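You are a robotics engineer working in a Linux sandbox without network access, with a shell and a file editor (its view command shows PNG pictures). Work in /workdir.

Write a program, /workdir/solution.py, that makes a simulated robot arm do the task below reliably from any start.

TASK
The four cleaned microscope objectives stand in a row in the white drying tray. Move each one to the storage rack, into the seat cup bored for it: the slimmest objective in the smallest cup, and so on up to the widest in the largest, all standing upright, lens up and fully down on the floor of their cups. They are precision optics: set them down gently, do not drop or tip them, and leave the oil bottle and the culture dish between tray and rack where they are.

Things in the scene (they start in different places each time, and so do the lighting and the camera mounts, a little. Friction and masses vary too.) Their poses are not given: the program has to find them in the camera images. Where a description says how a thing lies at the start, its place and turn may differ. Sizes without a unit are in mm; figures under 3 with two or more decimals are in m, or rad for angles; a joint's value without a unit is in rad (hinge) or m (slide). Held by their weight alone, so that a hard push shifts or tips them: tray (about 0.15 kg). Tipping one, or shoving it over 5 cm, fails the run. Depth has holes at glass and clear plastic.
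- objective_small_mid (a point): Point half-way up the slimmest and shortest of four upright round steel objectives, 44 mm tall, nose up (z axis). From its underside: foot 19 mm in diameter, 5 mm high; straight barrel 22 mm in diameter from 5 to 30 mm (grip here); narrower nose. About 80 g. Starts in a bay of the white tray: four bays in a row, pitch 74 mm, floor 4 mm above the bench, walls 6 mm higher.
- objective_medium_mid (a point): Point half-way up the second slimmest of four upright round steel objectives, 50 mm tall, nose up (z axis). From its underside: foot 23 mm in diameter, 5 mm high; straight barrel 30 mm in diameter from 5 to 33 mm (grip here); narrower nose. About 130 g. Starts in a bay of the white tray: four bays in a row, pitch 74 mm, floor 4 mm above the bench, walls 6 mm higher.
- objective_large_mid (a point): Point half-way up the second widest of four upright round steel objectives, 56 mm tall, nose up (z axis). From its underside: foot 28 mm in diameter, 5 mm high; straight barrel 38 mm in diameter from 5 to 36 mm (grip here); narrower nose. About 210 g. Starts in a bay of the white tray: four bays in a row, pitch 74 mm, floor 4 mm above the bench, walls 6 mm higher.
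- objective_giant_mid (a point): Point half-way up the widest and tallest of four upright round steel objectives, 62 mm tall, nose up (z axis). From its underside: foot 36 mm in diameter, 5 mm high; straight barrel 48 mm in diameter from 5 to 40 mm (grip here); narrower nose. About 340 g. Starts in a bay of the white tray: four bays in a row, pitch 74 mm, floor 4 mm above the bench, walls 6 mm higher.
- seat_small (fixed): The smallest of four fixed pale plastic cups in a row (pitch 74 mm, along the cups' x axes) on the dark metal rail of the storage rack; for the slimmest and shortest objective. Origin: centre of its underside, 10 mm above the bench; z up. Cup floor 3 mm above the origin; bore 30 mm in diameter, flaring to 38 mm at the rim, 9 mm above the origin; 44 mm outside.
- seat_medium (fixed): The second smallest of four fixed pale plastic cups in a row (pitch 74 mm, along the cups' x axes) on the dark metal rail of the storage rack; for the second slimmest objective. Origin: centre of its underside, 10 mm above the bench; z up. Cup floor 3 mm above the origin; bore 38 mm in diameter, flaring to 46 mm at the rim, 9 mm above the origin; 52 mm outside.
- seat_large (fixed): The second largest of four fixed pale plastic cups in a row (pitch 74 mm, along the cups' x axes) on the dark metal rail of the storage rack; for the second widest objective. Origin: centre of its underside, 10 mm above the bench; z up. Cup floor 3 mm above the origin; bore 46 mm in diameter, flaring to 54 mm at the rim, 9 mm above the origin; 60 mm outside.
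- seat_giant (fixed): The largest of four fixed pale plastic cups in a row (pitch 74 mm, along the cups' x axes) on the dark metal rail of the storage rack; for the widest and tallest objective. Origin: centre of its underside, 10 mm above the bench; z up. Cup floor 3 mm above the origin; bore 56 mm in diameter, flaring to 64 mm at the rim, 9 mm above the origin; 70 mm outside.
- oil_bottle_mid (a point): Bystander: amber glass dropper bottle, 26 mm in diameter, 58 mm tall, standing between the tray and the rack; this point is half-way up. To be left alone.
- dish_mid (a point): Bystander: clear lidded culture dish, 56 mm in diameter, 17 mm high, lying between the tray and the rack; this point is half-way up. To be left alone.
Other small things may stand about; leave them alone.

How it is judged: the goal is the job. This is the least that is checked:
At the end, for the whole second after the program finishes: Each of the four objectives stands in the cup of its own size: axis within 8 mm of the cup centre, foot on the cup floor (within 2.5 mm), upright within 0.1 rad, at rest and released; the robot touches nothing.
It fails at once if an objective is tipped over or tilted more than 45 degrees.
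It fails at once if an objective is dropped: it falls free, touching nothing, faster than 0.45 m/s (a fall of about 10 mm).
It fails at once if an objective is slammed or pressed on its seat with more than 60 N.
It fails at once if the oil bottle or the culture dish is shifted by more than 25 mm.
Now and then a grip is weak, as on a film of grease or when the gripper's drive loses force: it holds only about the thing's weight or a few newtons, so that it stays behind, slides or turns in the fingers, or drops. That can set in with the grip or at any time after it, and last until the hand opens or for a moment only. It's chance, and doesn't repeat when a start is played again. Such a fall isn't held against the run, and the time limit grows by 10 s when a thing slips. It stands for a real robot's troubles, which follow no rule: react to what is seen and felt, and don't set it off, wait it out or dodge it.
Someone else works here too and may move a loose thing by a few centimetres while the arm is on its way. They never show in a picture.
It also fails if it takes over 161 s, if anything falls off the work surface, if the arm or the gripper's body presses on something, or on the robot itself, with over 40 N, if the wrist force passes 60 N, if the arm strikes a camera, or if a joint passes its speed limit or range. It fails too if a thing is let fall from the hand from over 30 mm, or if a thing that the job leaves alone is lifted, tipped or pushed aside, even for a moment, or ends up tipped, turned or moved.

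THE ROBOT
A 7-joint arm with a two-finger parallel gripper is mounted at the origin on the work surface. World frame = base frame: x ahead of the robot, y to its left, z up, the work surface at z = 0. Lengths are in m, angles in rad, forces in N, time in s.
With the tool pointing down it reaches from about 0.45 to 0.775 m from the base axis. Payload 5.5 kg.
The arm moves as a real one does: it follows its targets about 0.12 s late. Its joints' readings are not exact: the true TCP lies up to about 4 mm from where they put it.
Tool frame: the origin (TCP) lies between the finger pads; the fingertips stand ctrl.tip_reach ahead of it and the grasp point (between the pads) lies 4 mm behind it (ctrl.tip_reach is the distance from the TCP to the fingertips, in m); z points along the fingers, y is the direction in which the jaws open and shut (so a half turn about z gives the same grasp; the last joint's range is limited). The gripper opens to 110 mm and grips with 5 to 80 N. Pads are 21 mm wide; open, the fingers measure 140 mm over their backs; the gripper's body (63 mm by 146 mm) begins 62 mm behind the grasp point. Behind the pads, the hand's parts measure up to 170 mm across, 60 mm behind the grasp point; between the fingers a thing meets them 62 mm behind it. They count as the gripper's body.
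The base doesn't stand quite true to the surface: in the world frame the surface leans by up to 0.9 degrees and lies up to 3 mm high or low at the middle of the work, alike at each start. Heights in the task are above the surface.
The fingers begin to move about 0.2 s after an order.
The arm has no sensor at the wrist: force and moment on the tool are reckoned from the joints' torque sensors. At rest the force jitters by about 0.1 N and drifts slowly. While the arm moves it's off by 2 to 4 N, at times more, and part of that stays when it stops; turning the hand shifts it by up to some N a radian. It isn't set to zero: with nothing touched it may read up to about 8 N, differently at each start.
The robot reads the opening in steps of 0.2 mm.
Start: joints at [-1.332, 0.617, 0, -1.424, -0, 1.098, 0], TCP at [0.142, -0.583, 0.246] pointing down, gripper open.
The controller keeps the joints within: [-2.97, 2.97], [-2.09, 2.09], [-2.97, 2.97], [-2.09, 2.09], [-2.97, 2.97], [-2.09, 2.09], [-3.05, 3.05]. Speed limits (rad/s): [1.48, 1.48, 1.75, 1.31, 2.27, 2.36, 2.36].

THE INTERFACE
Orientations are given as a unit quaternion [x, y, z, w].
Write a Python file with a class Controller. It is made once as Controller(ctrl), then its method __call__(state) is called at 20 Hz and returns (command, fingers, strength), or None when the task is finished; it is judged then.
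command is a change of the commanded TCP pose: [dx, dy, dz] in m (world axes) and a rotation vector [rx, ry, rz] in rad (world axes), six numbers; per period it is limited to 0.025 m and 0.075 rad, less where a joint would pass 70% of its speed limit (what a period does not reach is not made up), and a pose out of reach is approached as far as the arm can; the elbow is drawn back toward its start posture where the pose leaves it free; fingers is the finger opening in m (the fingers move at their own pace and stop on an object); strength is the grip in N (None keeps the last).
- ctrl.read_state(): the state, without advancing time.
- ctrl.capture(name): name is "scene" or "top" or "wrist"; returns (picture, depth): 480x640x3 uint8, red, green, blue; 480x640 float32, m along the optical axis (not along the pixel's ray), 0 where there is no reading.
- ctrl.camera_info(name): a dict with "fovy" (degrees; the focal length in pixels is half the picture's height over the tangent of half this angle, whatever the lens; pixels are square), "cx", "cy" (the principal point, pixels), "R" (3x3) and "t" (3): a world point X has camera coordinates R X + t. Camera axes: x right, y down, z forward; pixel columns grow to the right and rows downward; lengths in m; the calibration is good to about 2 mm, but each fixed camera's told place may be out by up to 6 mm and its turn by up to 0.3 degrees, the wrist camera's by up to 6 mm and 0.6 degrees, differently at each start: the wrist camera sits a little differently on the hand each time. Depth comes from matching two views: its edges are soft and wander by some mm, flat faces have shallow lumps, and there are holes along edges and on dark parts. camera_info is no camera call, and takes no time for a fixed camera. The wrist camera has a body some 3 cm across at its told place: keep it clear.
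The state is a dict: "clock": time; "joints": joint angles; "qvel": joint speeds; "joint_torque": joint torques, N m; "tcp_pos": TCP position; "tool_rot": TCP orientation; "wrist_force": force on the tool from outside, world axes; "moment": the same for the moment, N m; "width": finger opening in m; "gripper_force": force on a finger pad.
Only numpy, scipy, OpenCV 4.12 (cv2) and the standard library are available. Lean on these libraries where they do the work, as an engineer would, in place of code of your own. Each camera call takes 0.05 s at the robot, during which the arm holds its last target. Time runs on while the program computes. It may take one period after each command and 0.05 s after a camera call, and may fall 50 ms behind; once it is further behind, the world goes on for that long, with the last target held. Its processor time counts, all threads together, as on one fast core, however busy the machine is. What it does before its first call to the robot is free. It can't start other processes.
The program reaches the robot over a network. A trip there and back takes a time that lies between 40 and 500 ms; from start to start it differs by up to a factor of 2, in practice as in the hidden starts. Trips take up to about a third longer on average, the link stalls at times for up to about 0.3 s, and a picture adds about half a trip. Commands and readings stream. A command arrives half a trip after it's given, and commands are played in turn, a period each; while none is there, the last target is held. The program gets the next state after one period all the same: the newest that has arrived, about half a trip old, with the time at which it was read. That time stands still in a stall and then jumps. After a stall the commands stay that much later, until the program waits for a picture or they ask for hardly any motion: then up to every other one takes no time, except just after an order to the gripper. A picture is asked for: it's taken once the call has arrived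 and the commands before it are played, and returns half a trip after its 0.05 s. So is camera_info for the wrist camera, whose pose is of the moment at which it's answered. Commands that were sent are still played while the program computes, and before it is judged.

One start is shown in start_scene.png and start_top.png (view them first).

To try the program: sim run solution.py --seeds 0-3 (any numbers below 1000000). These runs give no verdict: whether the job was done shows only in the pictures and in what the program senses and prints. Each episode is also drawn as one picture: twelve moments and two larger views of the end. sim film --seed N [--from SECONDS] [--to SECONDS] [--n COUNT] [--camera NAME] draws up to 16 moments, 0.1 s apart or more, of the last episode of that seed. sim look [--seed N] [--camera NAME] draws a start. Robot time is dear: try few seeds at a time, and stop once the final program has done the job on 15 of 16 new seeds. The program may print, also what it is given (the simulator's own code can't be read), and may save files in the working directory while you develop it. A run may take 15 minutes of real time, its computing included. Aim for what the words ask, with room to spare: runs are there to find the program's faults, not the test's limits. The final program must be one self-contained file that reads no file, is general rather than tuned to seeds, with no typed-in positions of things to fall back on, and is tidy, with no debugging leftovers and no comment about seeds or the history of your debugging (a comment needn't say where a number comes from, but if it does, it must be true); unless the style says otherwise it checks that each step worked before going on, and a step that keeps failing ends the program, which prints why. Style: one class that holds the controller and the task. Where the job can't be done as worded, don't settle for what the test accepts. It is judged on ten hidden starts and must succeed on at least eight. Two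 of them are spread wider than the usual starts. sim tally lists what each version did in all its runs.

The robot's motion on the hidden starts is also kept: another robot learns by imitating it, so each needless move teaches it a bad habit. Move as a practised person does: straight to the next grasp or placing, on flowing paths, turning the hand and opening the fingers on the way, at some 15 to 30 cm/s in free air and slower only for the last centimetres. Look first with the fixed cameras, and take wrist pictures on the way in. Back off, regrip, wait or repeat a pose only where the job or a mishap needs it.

View /workdir/start_scene.png

View /workdir/start_top.png

```bash
cd /workdir; ls -la; sim --help; sim run --help; sim look --help; sim film --help; nproc; python3 -c "import matplotlib"
```

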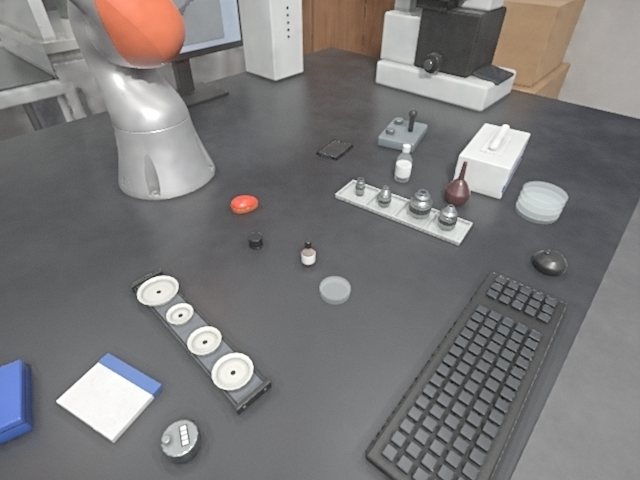

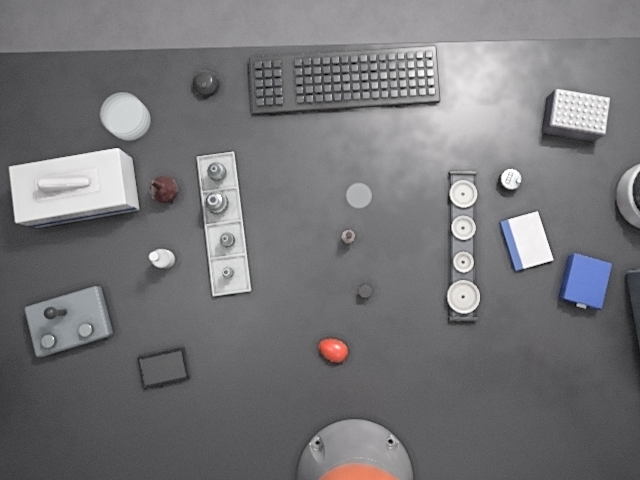

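```text
total 792
drwxr-xr-x  3 agent agent   4096 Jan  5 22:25 .
drwxr-xr-x 23 root  root    4096 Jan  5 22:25 ..
drwxr-xr-x  2 agent agent   4096 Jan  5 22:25 pics
-rw-r--r--  1 agent agent 399593 Jan  1  1970 start_scene.png
-rw-r--r--  1 agent agent 396699 Jan  1  1970 start_top.png
usage: sim [-h] {run,look,film,tally} ...

positional arguments:
  {run,look,film,tally}

options:
  -h, --help            show this help message and exit
usage: sim run [-h] [--seeds SEEDS] [--film] program

positional arguments:
  program

options:
  -h, --help     show this help message and exit
  --seeds SEEDS
  --film
usage: sim look [-h] [--seed SEED] [--camera CAMERA]

options:
  -h, --help       show this help message and exit
  --seed SEED
  --camera CAMERA
usage: sim film [-h] [--seed SEED] [--from START] [--to STOP] [--n N]
                [--camera CAMERA]

options:
  -h, --help       show this help message and exit
  --seed SEED
  --from START
  --to STOP
  --n N
  --camera CAMERA
4
Traceback (most recent call last):
  File "<string>", line 1, in <module>
    import matplotlib
ModuleNotFoundError: No module named 'matplotlib'
```

```bash
cd /workdir; mkdir -p data; cat > probe.py <<'E'
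import numpy as np, pickle, time, os
class Controller:
    def __init__(s, ctrl):
        s.c=ctrl
    def __call__(s, st):
        d={'st':st,'tip':s.c.tip_reach}
        for n in ('top','scene','wrist'):
            d[n]=s.c.capture(n); d[n+'_i']=s.c.camera_info(n)
            print(n,s.c.read_state()['clock'])
        d['top2']=s.c.capture('top')
        print(st,s.c.tip_reach,[d[n+'_i'] for n in ('top','scene','wrist')], dir(s.c))
        pickle.dump(d,open('data/p_%d.pkl'%time.time_ns(),'wb'))
        return None
E
time sim run probe.py --seeds 0-0; ls data pics; for i in 1 2 3; do sim look --seed $i --camera top; done
```

```text
seed 0: ran (1.85 s)
  peaks (forces smoothed over 0.04 s; joint_speed as a share of its limit): {'wrist_N': 0.04, 'joint_speed': 0.0}
  printed:
    top 0.1
    scene 0.2167
    wrist 0.4
    {'clock': 0.0, 'joints': array([-1.33200341e+00,  6.17298261e-01,  6.72483080e-06, -1.42439830e+00,
           -9.56345248e-09,  1.09829093e+00,  6.55783700e-06]), 'qvel': array([-1.96513885e-03, -9.81909299e-04, -1.72450258e-03, -5.27061267e-06,
            9.64242626e-04,  2.96945761e-03,  2.71144873e-04]), 'joint_torque': array([ -1.7260831 , -63.74831015,  -2.34714194,  27.27124117,
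            -1.78922312,  -0.5672956 ,  -0.14312088]), 'tcp_pos': array([ 0.14192555, -0.58298982,  0.24551189]), 'tool_rot': array([ 6.17847306e-01,  7.86297693e-01, -4.94339605e-04,  6.32268475e-04]), 'wrist_force': array([ 2.75092801,  3.03098632, -4.93297097]), 'moment': array([ 0.50061832, -0.70835696, -0.15743255]), 'gripper_force': 0.0, 'width': 0.110554} 0.008 [{'fovy': 46.12677623884567, 'cx': 326.24862143172305, 'cy': 236.92664763620405, 'R': array([[-0.00733711, -0.99988341,  0.0133912 ],
           [-0.99335363,  0.00574958, -0.11495876],
           [ 0.11486836, -0.01414566, -0.99328   ]]), 't': array([0.02137961, 0.51335873, 1.13998048])}, {'fovy': 63.97135278528017, 'cx': 319.9996115086898, 'cy': 237.97849085718752, 'R': array([[ 0.75065588,  0.6606686 , -0.00572208],
           [ 0.42554176, -0.49009206, -0.76073911],
           [-0.50540079,  0.5686183 , -0.64903256]]), 't': array([-0.39478563, -0.15754778,  1.03624977])}, {'fovy': 63.93454988988705, 'cx': 318.3155797902234, 'cy': 236.82813421407752, 'R': array([[-9.71755068e-01, -2.35990622e-01, -7.16547730e-04],
           [-2.27443288e-01,  9.35740657e-01,  2.69553285e-01],
           [-6.29415446e-02,  2.62102745e-01, -9.62985209e-01]]), 't': array([1.31364633e-04, 5.43745528e-01, 5.40937632e-01])}] ['Unreachable', '__class__', '__delattr__', '__dict__', '__dir__', '__doc__', '__eq__', '__format__', '__ge__', '__getattribute__', '__getstate__', '__gt__', '__hash__', '__init__', '__init_subclass__', '__le__', '__lt__', '__module__', '__ne__', '__new__', '__reduce__', '__reduce_ex__', '__repr__', '__setattr__', '__sizeof__', '__str__', '__subclasshook__', '__weakref__', 'camera_info', 'capture', 'read_state', 'tip_reach']
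1 run
data:
p_1799187952410916527.pkl

pics:
picture: /workdir/pics/look_1.png
picture: /workdir/pics/look_2.png
picture: /workdir/pics/look_3.png

real	0m3.030s
user	0m0.022s
sys	0m0.000s
```

```bash
cd /workdir; sed -i '/print(st,/d' probe.py; sim run probe.py --seeds 1-15 | grep -v peaks | tr '\n' ' '; cd data; i=0; for f in $(ls p_*); do mv $f s$i.pkl; i=$((i+1)); done; cd ..; cat > v.py <<'E'
import pickle,numpy as np,cv2
ims=[pickle.load(open(f'data/s{i}.pkl','rb'))['top'][0][:,:,::-1] for i in range(16)]
for k in range(2):
    cv2.imwrite(f'pics/m{k}.png',np.vstack([np.hstack(ims[k*7+r*3:k*7+r*3+3]) for r in range(3)]))
E
python3 v.py
```

View /workdir/pics/m0.png

View /workdir/pics/m1.png

```text
seed 1: ran (1.84 s)   printed:     top 0.1     scene 0.2333     wrist 0.4083 seed 2: ran (2.05 s)   printed:     top 0.2167     scene 0.375     wrist 0.5833 seed 3: ran (1.81 s)   printed:     top 0.0917     scene 0.2167     wrist 0.375 seed 4: ran (1.91 s)   printed:     top 0.1     scene 0.2417     wrist 0.4417 seed 5: ran (2.18 s)   printed:     top 0.1167     scene 0.4667     wrist 0.7 seed 6: ran (2.01 s)   printed:     top 0.1167     scene 0.275     wrist 0.5 seed 7: ran (2.03 s)   printed:     top 0.1167     scene 0.2833     wrist 0.525 seed 8: ran (1.87 s)   printed:     top 0.1083     scene 0.2417     wrist 0.425 seed 9: ran (1.97 s)   printed:     top 0.1167     scene 0.2667     wrist 0.4917 seed 10: ran (1.84 s)   printed:     top 0.0917     scene 0.2333     wrist 0.3917 seed 11: ran (1.97 s)   printed:     top 0.125     scene 0.2667     wrist 0.4833 seed 12: ran (2.0 s)   printed:     top 0.1083     scene 0.2833     wrist 0.5083 seed 13: ran (1.82 s)   printed:     top 0.0917     scene 0.2167     wrist 0.3833 seed 14: ran (1.82 s)   printed:     top 0.1     scene 0.2167     wrist 0.375 seed 15: ran (1.87 s)   printed:     top 0.1     scene 0.2333     wrist 0.4083 15 run
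```

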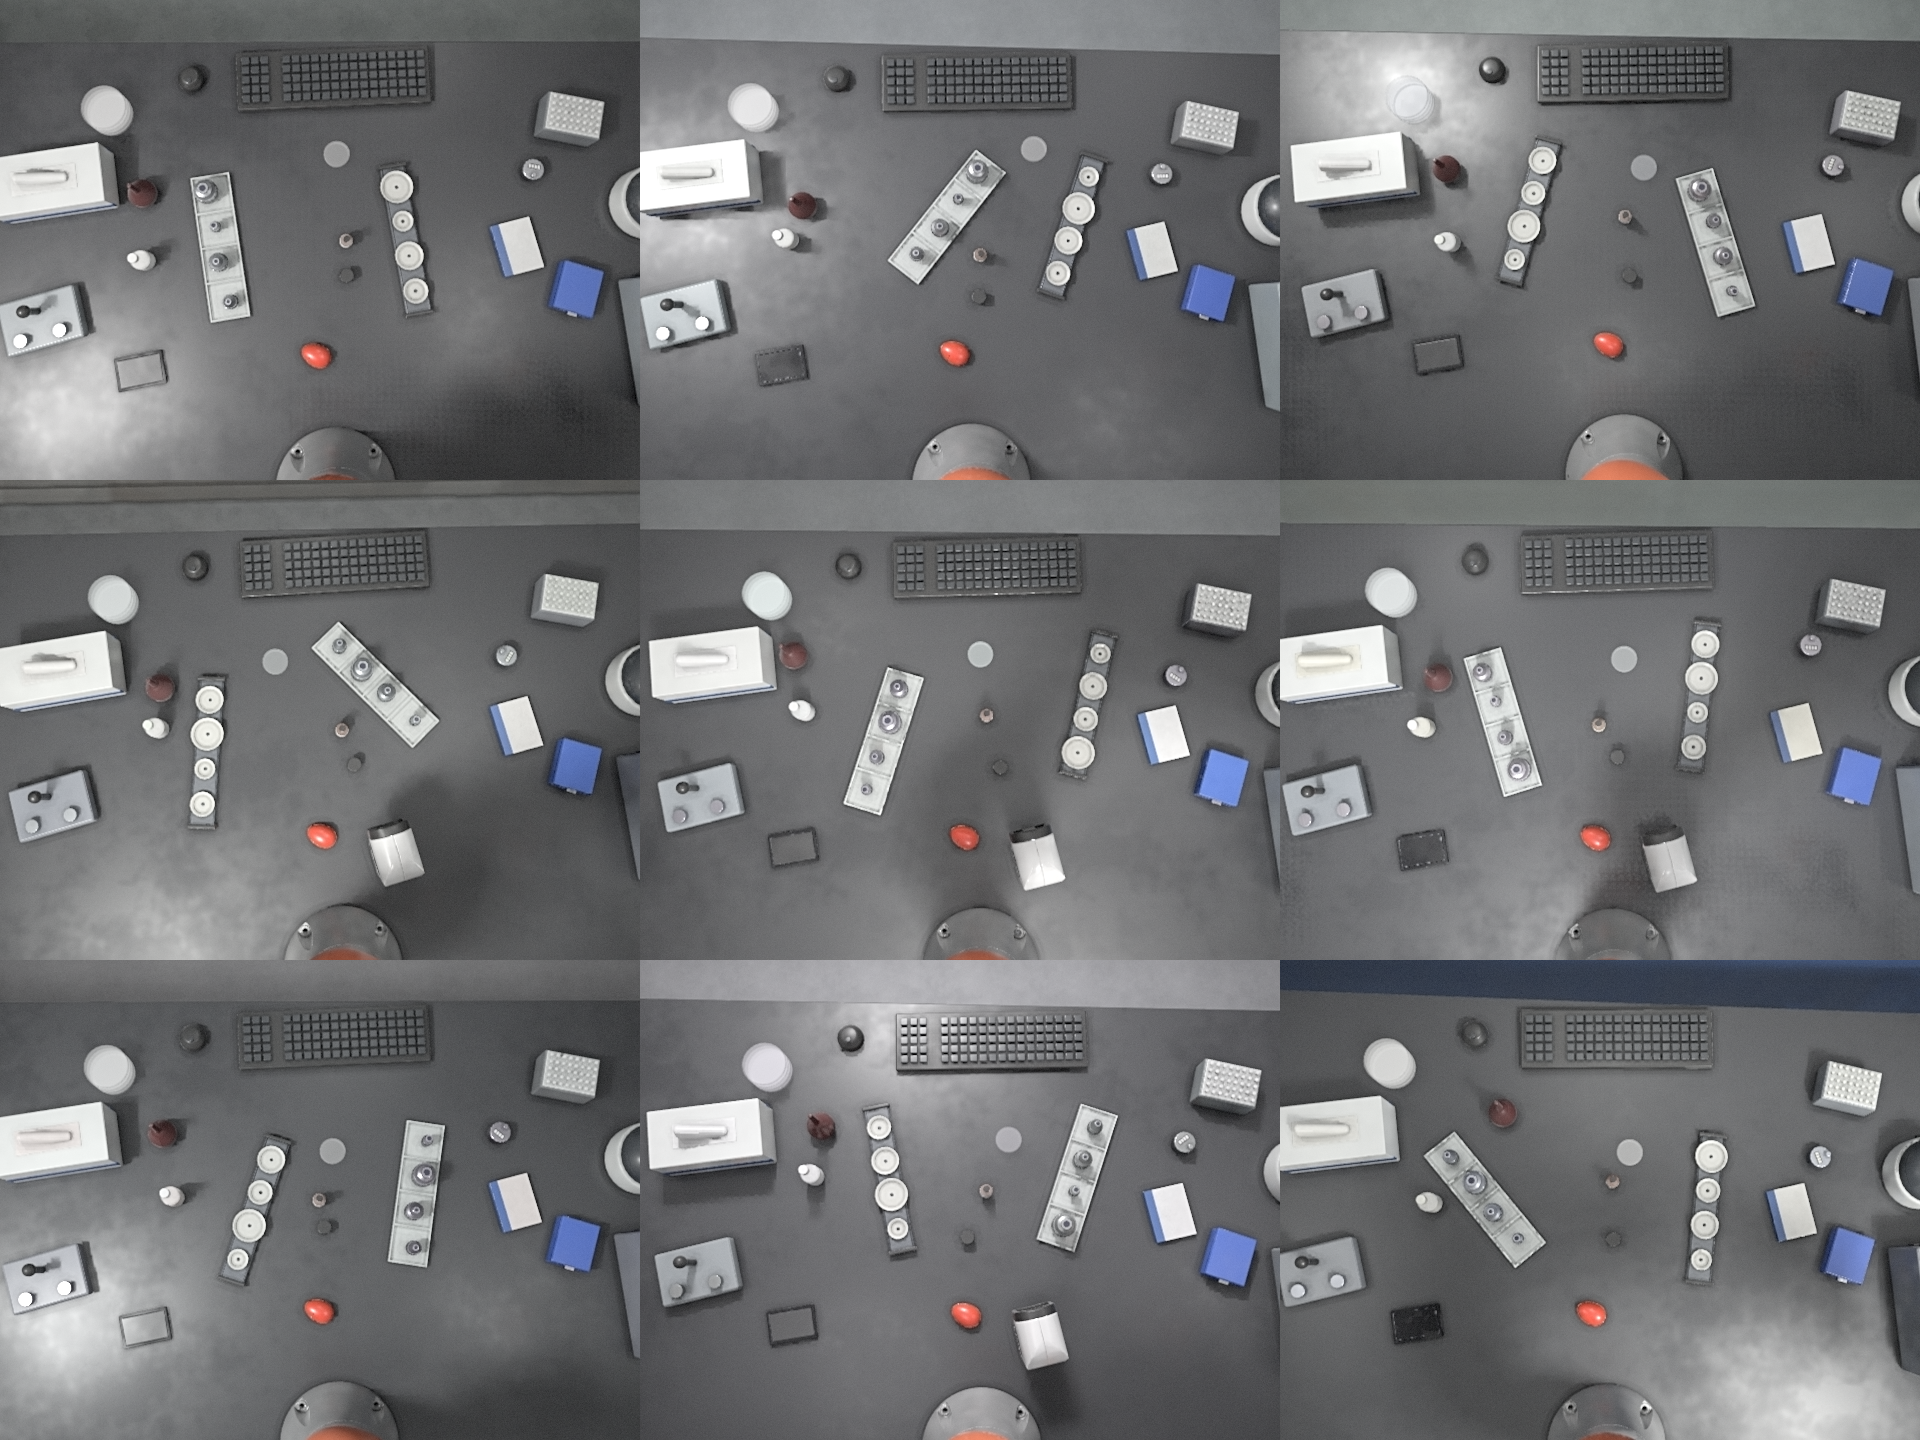

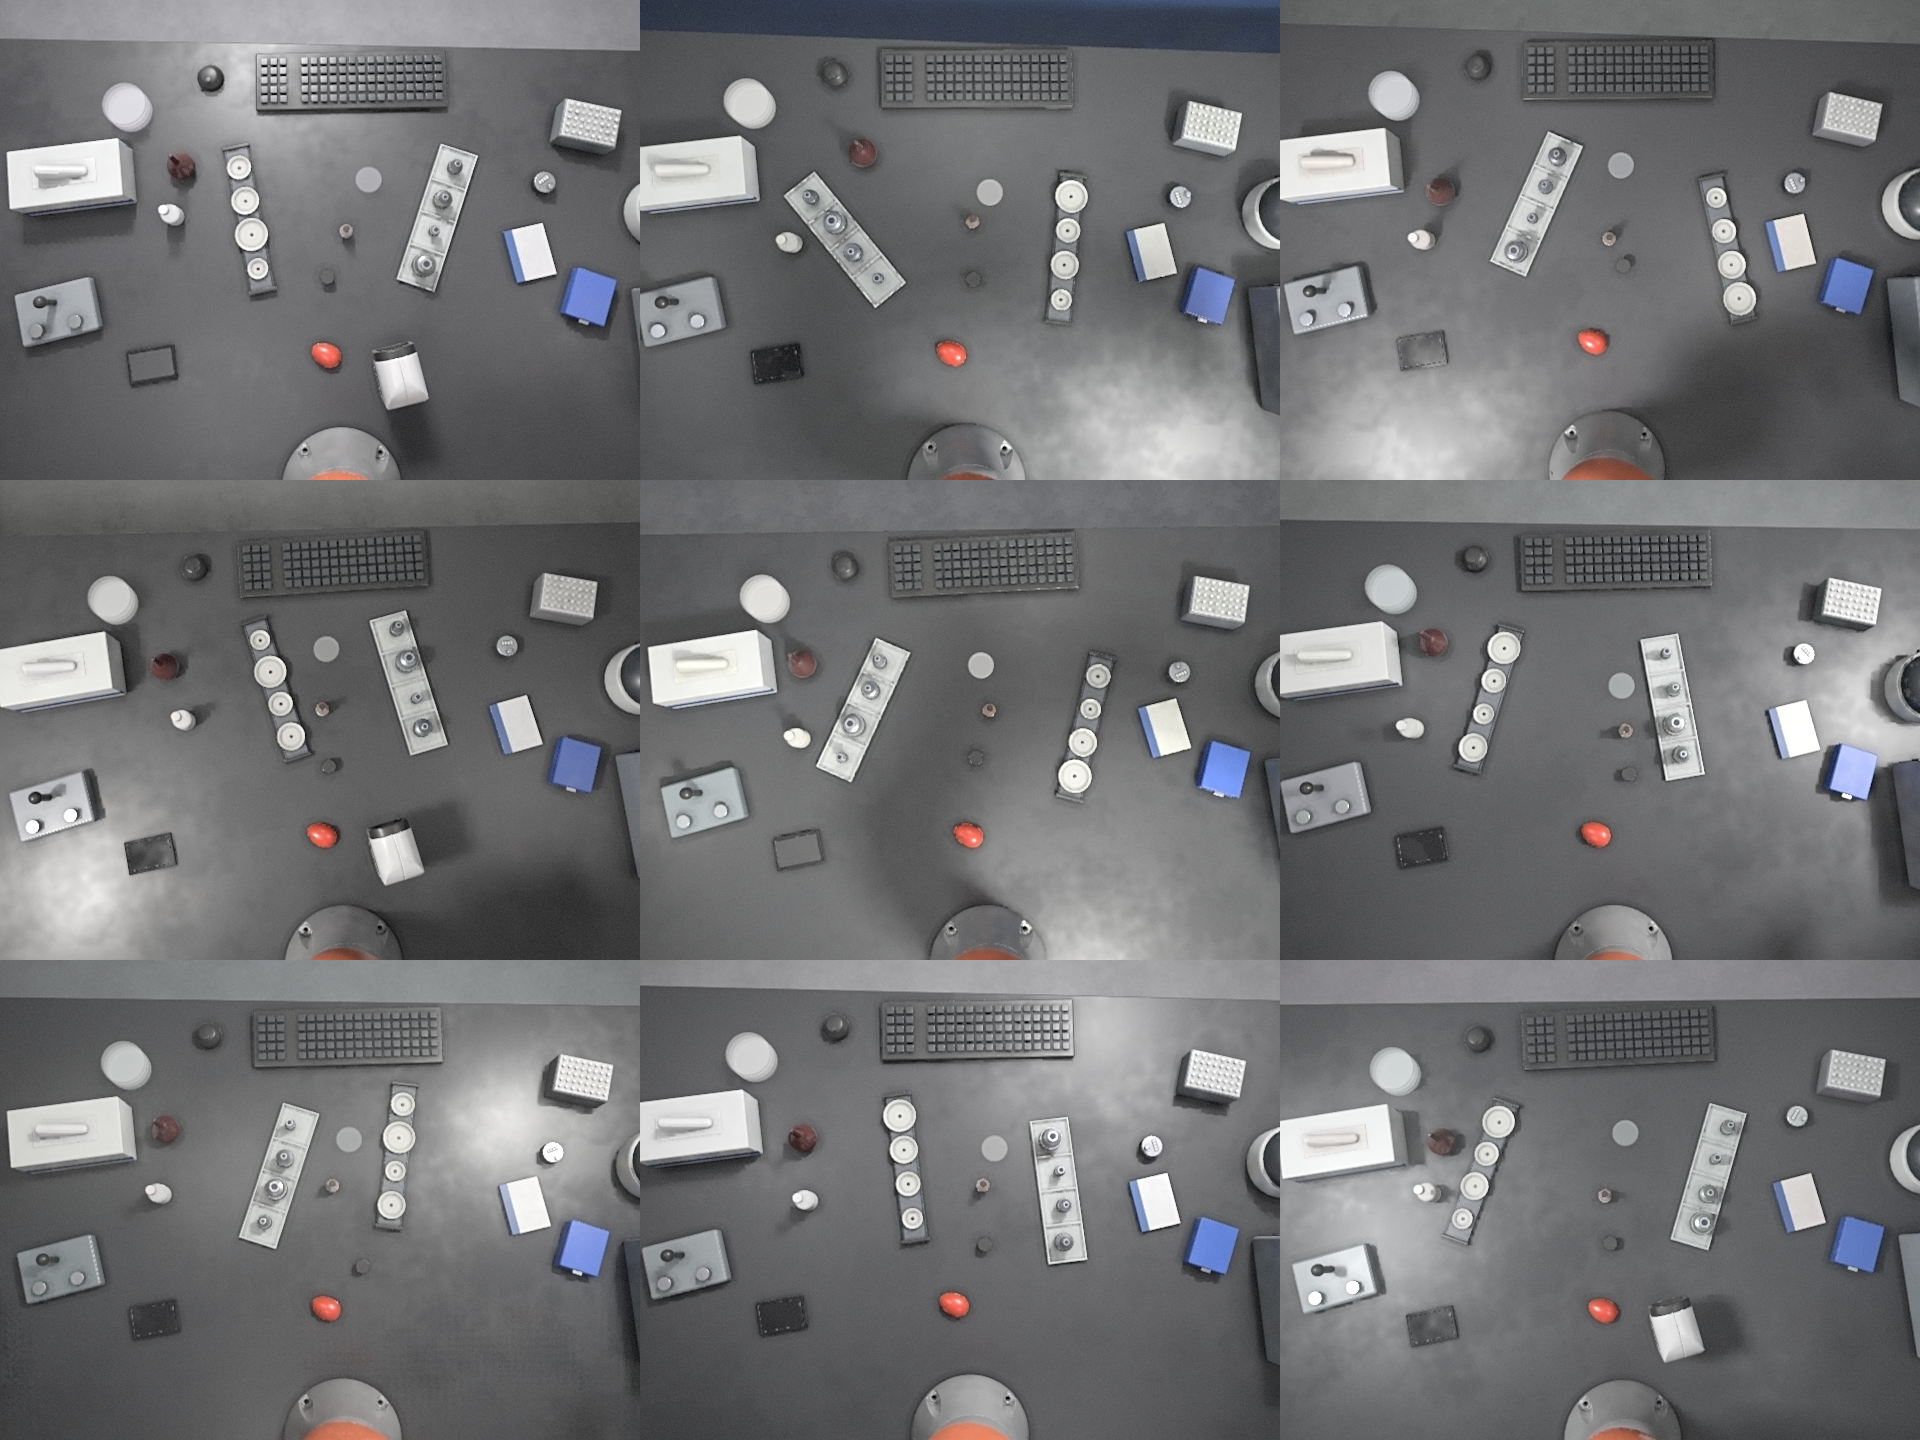

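```bash
cd /workdir; cat > u.py <<'E'
import pickle,numpy as np,cv2
from scipy.spatial.transform import Rotation as Rot
np.set_printoptions(precision=4,suppress=True,linewidth=160)
def load(i): return pickle.load(open(f'data/s{i}.pkl','rb'))
def cloud(dep,I):
    f=240/np.tan(np.radians(I['fovy'])/2); v,u=np.mgrid[:480,:640]
    P=np.dstack([(u-I['cx'])/f*dep,(v-I['cy'])/f*dep,dep])
    return (P-I['t'])@I['R']
def plane(P,dep):
    m=(dep>0)&(abs(P[...,2])<.03)&(P[...,0]>.25)&(P[...,0]<.8)&(abs(P[...,1])<.45)
    Q=P[m][::7];A=np.c_[Q[:,:2],np.ones(len(Q))];k=np.ones(len(Q),bool)
    for t in (.01,.005,.003,.002,.002):
        c=np.linalg.lstsq(A[k],Q[k,2],rcond=None)[0];k=abs(A@c-Q[:,2])<t
    return c,np.std((A@c-Q[:,2])[k]),k.mean()
def hcol(h,dep,mx=.07):
    c=cv2.applyColorMap(np.clip((h+.005)/mx*255,0,255).astype(np.uint8),cv2.COLORMAP_TURBO);c[dep==0]=0;return c
E
cat > v.py <<'E'
from u import *
for i in range(16):
    d=load(i);o=[]
    for n in('top','scene'):
        o.append(plane(cloud(d[n][1],d[n+'_i']),d[n][1]))
    I=d['wrist_i'];T=Rot.from_quat(d['st']['tool_rot']).as_matrix()
    print(i,o[0][0],o[1][0],round(o[0][1],4),round(o[0][2],2),T.T@(-I['R'].T@I['t']-d['st']['tcp_pos']),(T.T@I['R'].T)[:,2],I['fovy'])
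print(T,T.T@I['R'].T, [-d[n]['R'].T@d[n]['t'] for n in('top_i','scene_i')])
d=load(15);rows=[]
P=cloud(d['top'][1],d['top_i']);c=plane(P,d['top'][1])[0];h=P[...,2]-P[...,:2]@c[:2]-c[2]
z=lambda a:cv2.resize(a[110:330,100:500],None,fx=4,fy=4,interpolation=cv2.INTER_NEAREST)
cv2.imwrite('pics/a.png',np.vstack([z(d['top'][0][:,:,::-1]),z(hcol(h,d['top'][1]))]))
print(h[160:200,140:180].max(),h[215:250,125:165].max())
r=[]
for n in('scene','wrist'):
    P=cloud(d[n][1],d[n+'_i']);h=P[...,2]-P[...,:2]@c[:2]-c[2];r.append(np.hstack([d[n][0][:,:,::-1],hcol(h,d[n][1])]))
cv2.imwrite('pics/b.png',np.vstack(r))
E
python3 v.py
```

View /workdir/pics/a.png

View /workdir/pics/b.png

```text
0 [-0.0014 -0.0096  0.0065] [-0.0048 -0.0073  0.0084] 0.0011 0.44 [-0.0696 -0.0005 -0.1287] [0.2711 0.0008 0.9626] 63.93454988988705
1 [ 0.0032 -0.0114 -0.0028] [-0.0003 -0.0056  0.0004] 0.0011 0.42 [-0.0696 -0.0005 -0.1287] [0.2711 0.0008 0.9626] 63.93454988988705
2 [-0.     -0.015   0.0065] [ 0.0012 -0.0125 -0.0023] 0.0011 0.43 [-0.0696 -0.0005 -0.1287] [0.2711 0.0008 0.9626] 63.93454988988705
3 [-0.0014 -0.0069 -0.0005] [ 0.0009 -0.008  -0.0013] 0.0011 0.43 [-0.0696 -0.0005 -0.1287] [0.2711 0.0008 0.9626] 63.93454988988705
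4 [-0.0031 -0.0117  0.0042] [-0.0031 -0.0092  0.0053] 0.0011 0.43 [-0.0696 -0.0005 -0.1287] [0.2711 0.0008 0.9626] 63.93454988988705
5 [ 0.0011 -0.0156  0.0061] [ 0.001  -0.0101  0.0021] 0.0011 0.42 [-0.0696 -0.0005 -0.1287] [0.2711 0.0008 0.9626] 63.93454988988705
6 [-0.0001 -0.0109 -0.0003] [-0.0034 -0.0128  0.0008] 0.0011 0.43 [-0.0696 -0.0005 -0.1287] [0.2711 0.0008 0.9626] 63.93454988988705
7 [ 0.0044 -0.0124 -0.0034] [-0.0036 -0.0097  0.0028] 0.0011 0.42 [-0.0696 -0.0005 -0.1287] [0.2711 0.0008 0.9626] 63.93454988988705
8 [ 0.0013 -0.0101 -0.0031] [ 0.0017 -0.0142 -0.001 ] 0.0011 0.42 [-0.0696 -0.0005 -0.1287] [0.2711 0.0008 0.9626] 63.93454988988705
9 [-0.0014 -0.0082  0.0009] [ 0.0024 -0.0088 -0.001 ] 0.0011 0.42 [-0.0696 -0.0005 -0.1287] [0.2711 0.0008 0.9626] 63.93454988988705
10 [ 0.0015 -0.0125 -0.0024] [ 0.0014 -0.0063  0.0019] 0.0011 0.42 [-0.0696 -0.0005 -0.1287] [0.2711 0.0008 0.9626] 63.93454988988705
11 [-0.0022 -0.0123  0.0008] [-0.003  -0.0115 -0.0018] 0.0011 0.41 [-0.0696 -0.0005 -0.1287] [0.2711 0.0008 0.9626] 63.93454988988705
12 [ 0.0022 -0.0083 -0.0044] [ 0.0037 -0.0133 -0.0064] 0.0011 0.43 [-0.0696 -0.0005 -0.1287] [0.2711 0.0008 0.9626] 63.93454988988705
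13 [-0.0026 -0.0095  0.0046] [ 0.0013 -0.0071 -0.001 ] 0.0011 0.44 [-0.0696 -0.0005 -0.1287] [0.2711 0.0008 0.9626] 63.93454988988705
14 [ 0.0009 -0.0134 -0.001 ] [-0.0002 -0.0057  0.0004] 0.0011 0.42 [-0.0696 -0.0005 -0.1287] [0.2711 0.0008 0.9626] 63.93454988988705
15 [ 0.0042 -0.0111  0.0047] [ 0.0024 -0.0116 -0.0024] 0.0011 0.43 [-0.0696 -0.0005 -0.1287] [0.2711 0.0008 0.9626] 63.93454988988705
[[-0.2365  0.9716  0.0004]
 [ 0.9716  0.2365 -0.0016]
 [-0.0016  0.     -1.    ]] [[ 0.0006  0.9626  0.2711]
 [-1.      0.0004  0.0008]
 [ 0.0007 -0.2711  0.9626]] [array([0.3959, 0.0426, 1.2187]), array([ 0.9113, -0.4046,  0.5398])]
1.2127195352652298 1.2127195352652298
```

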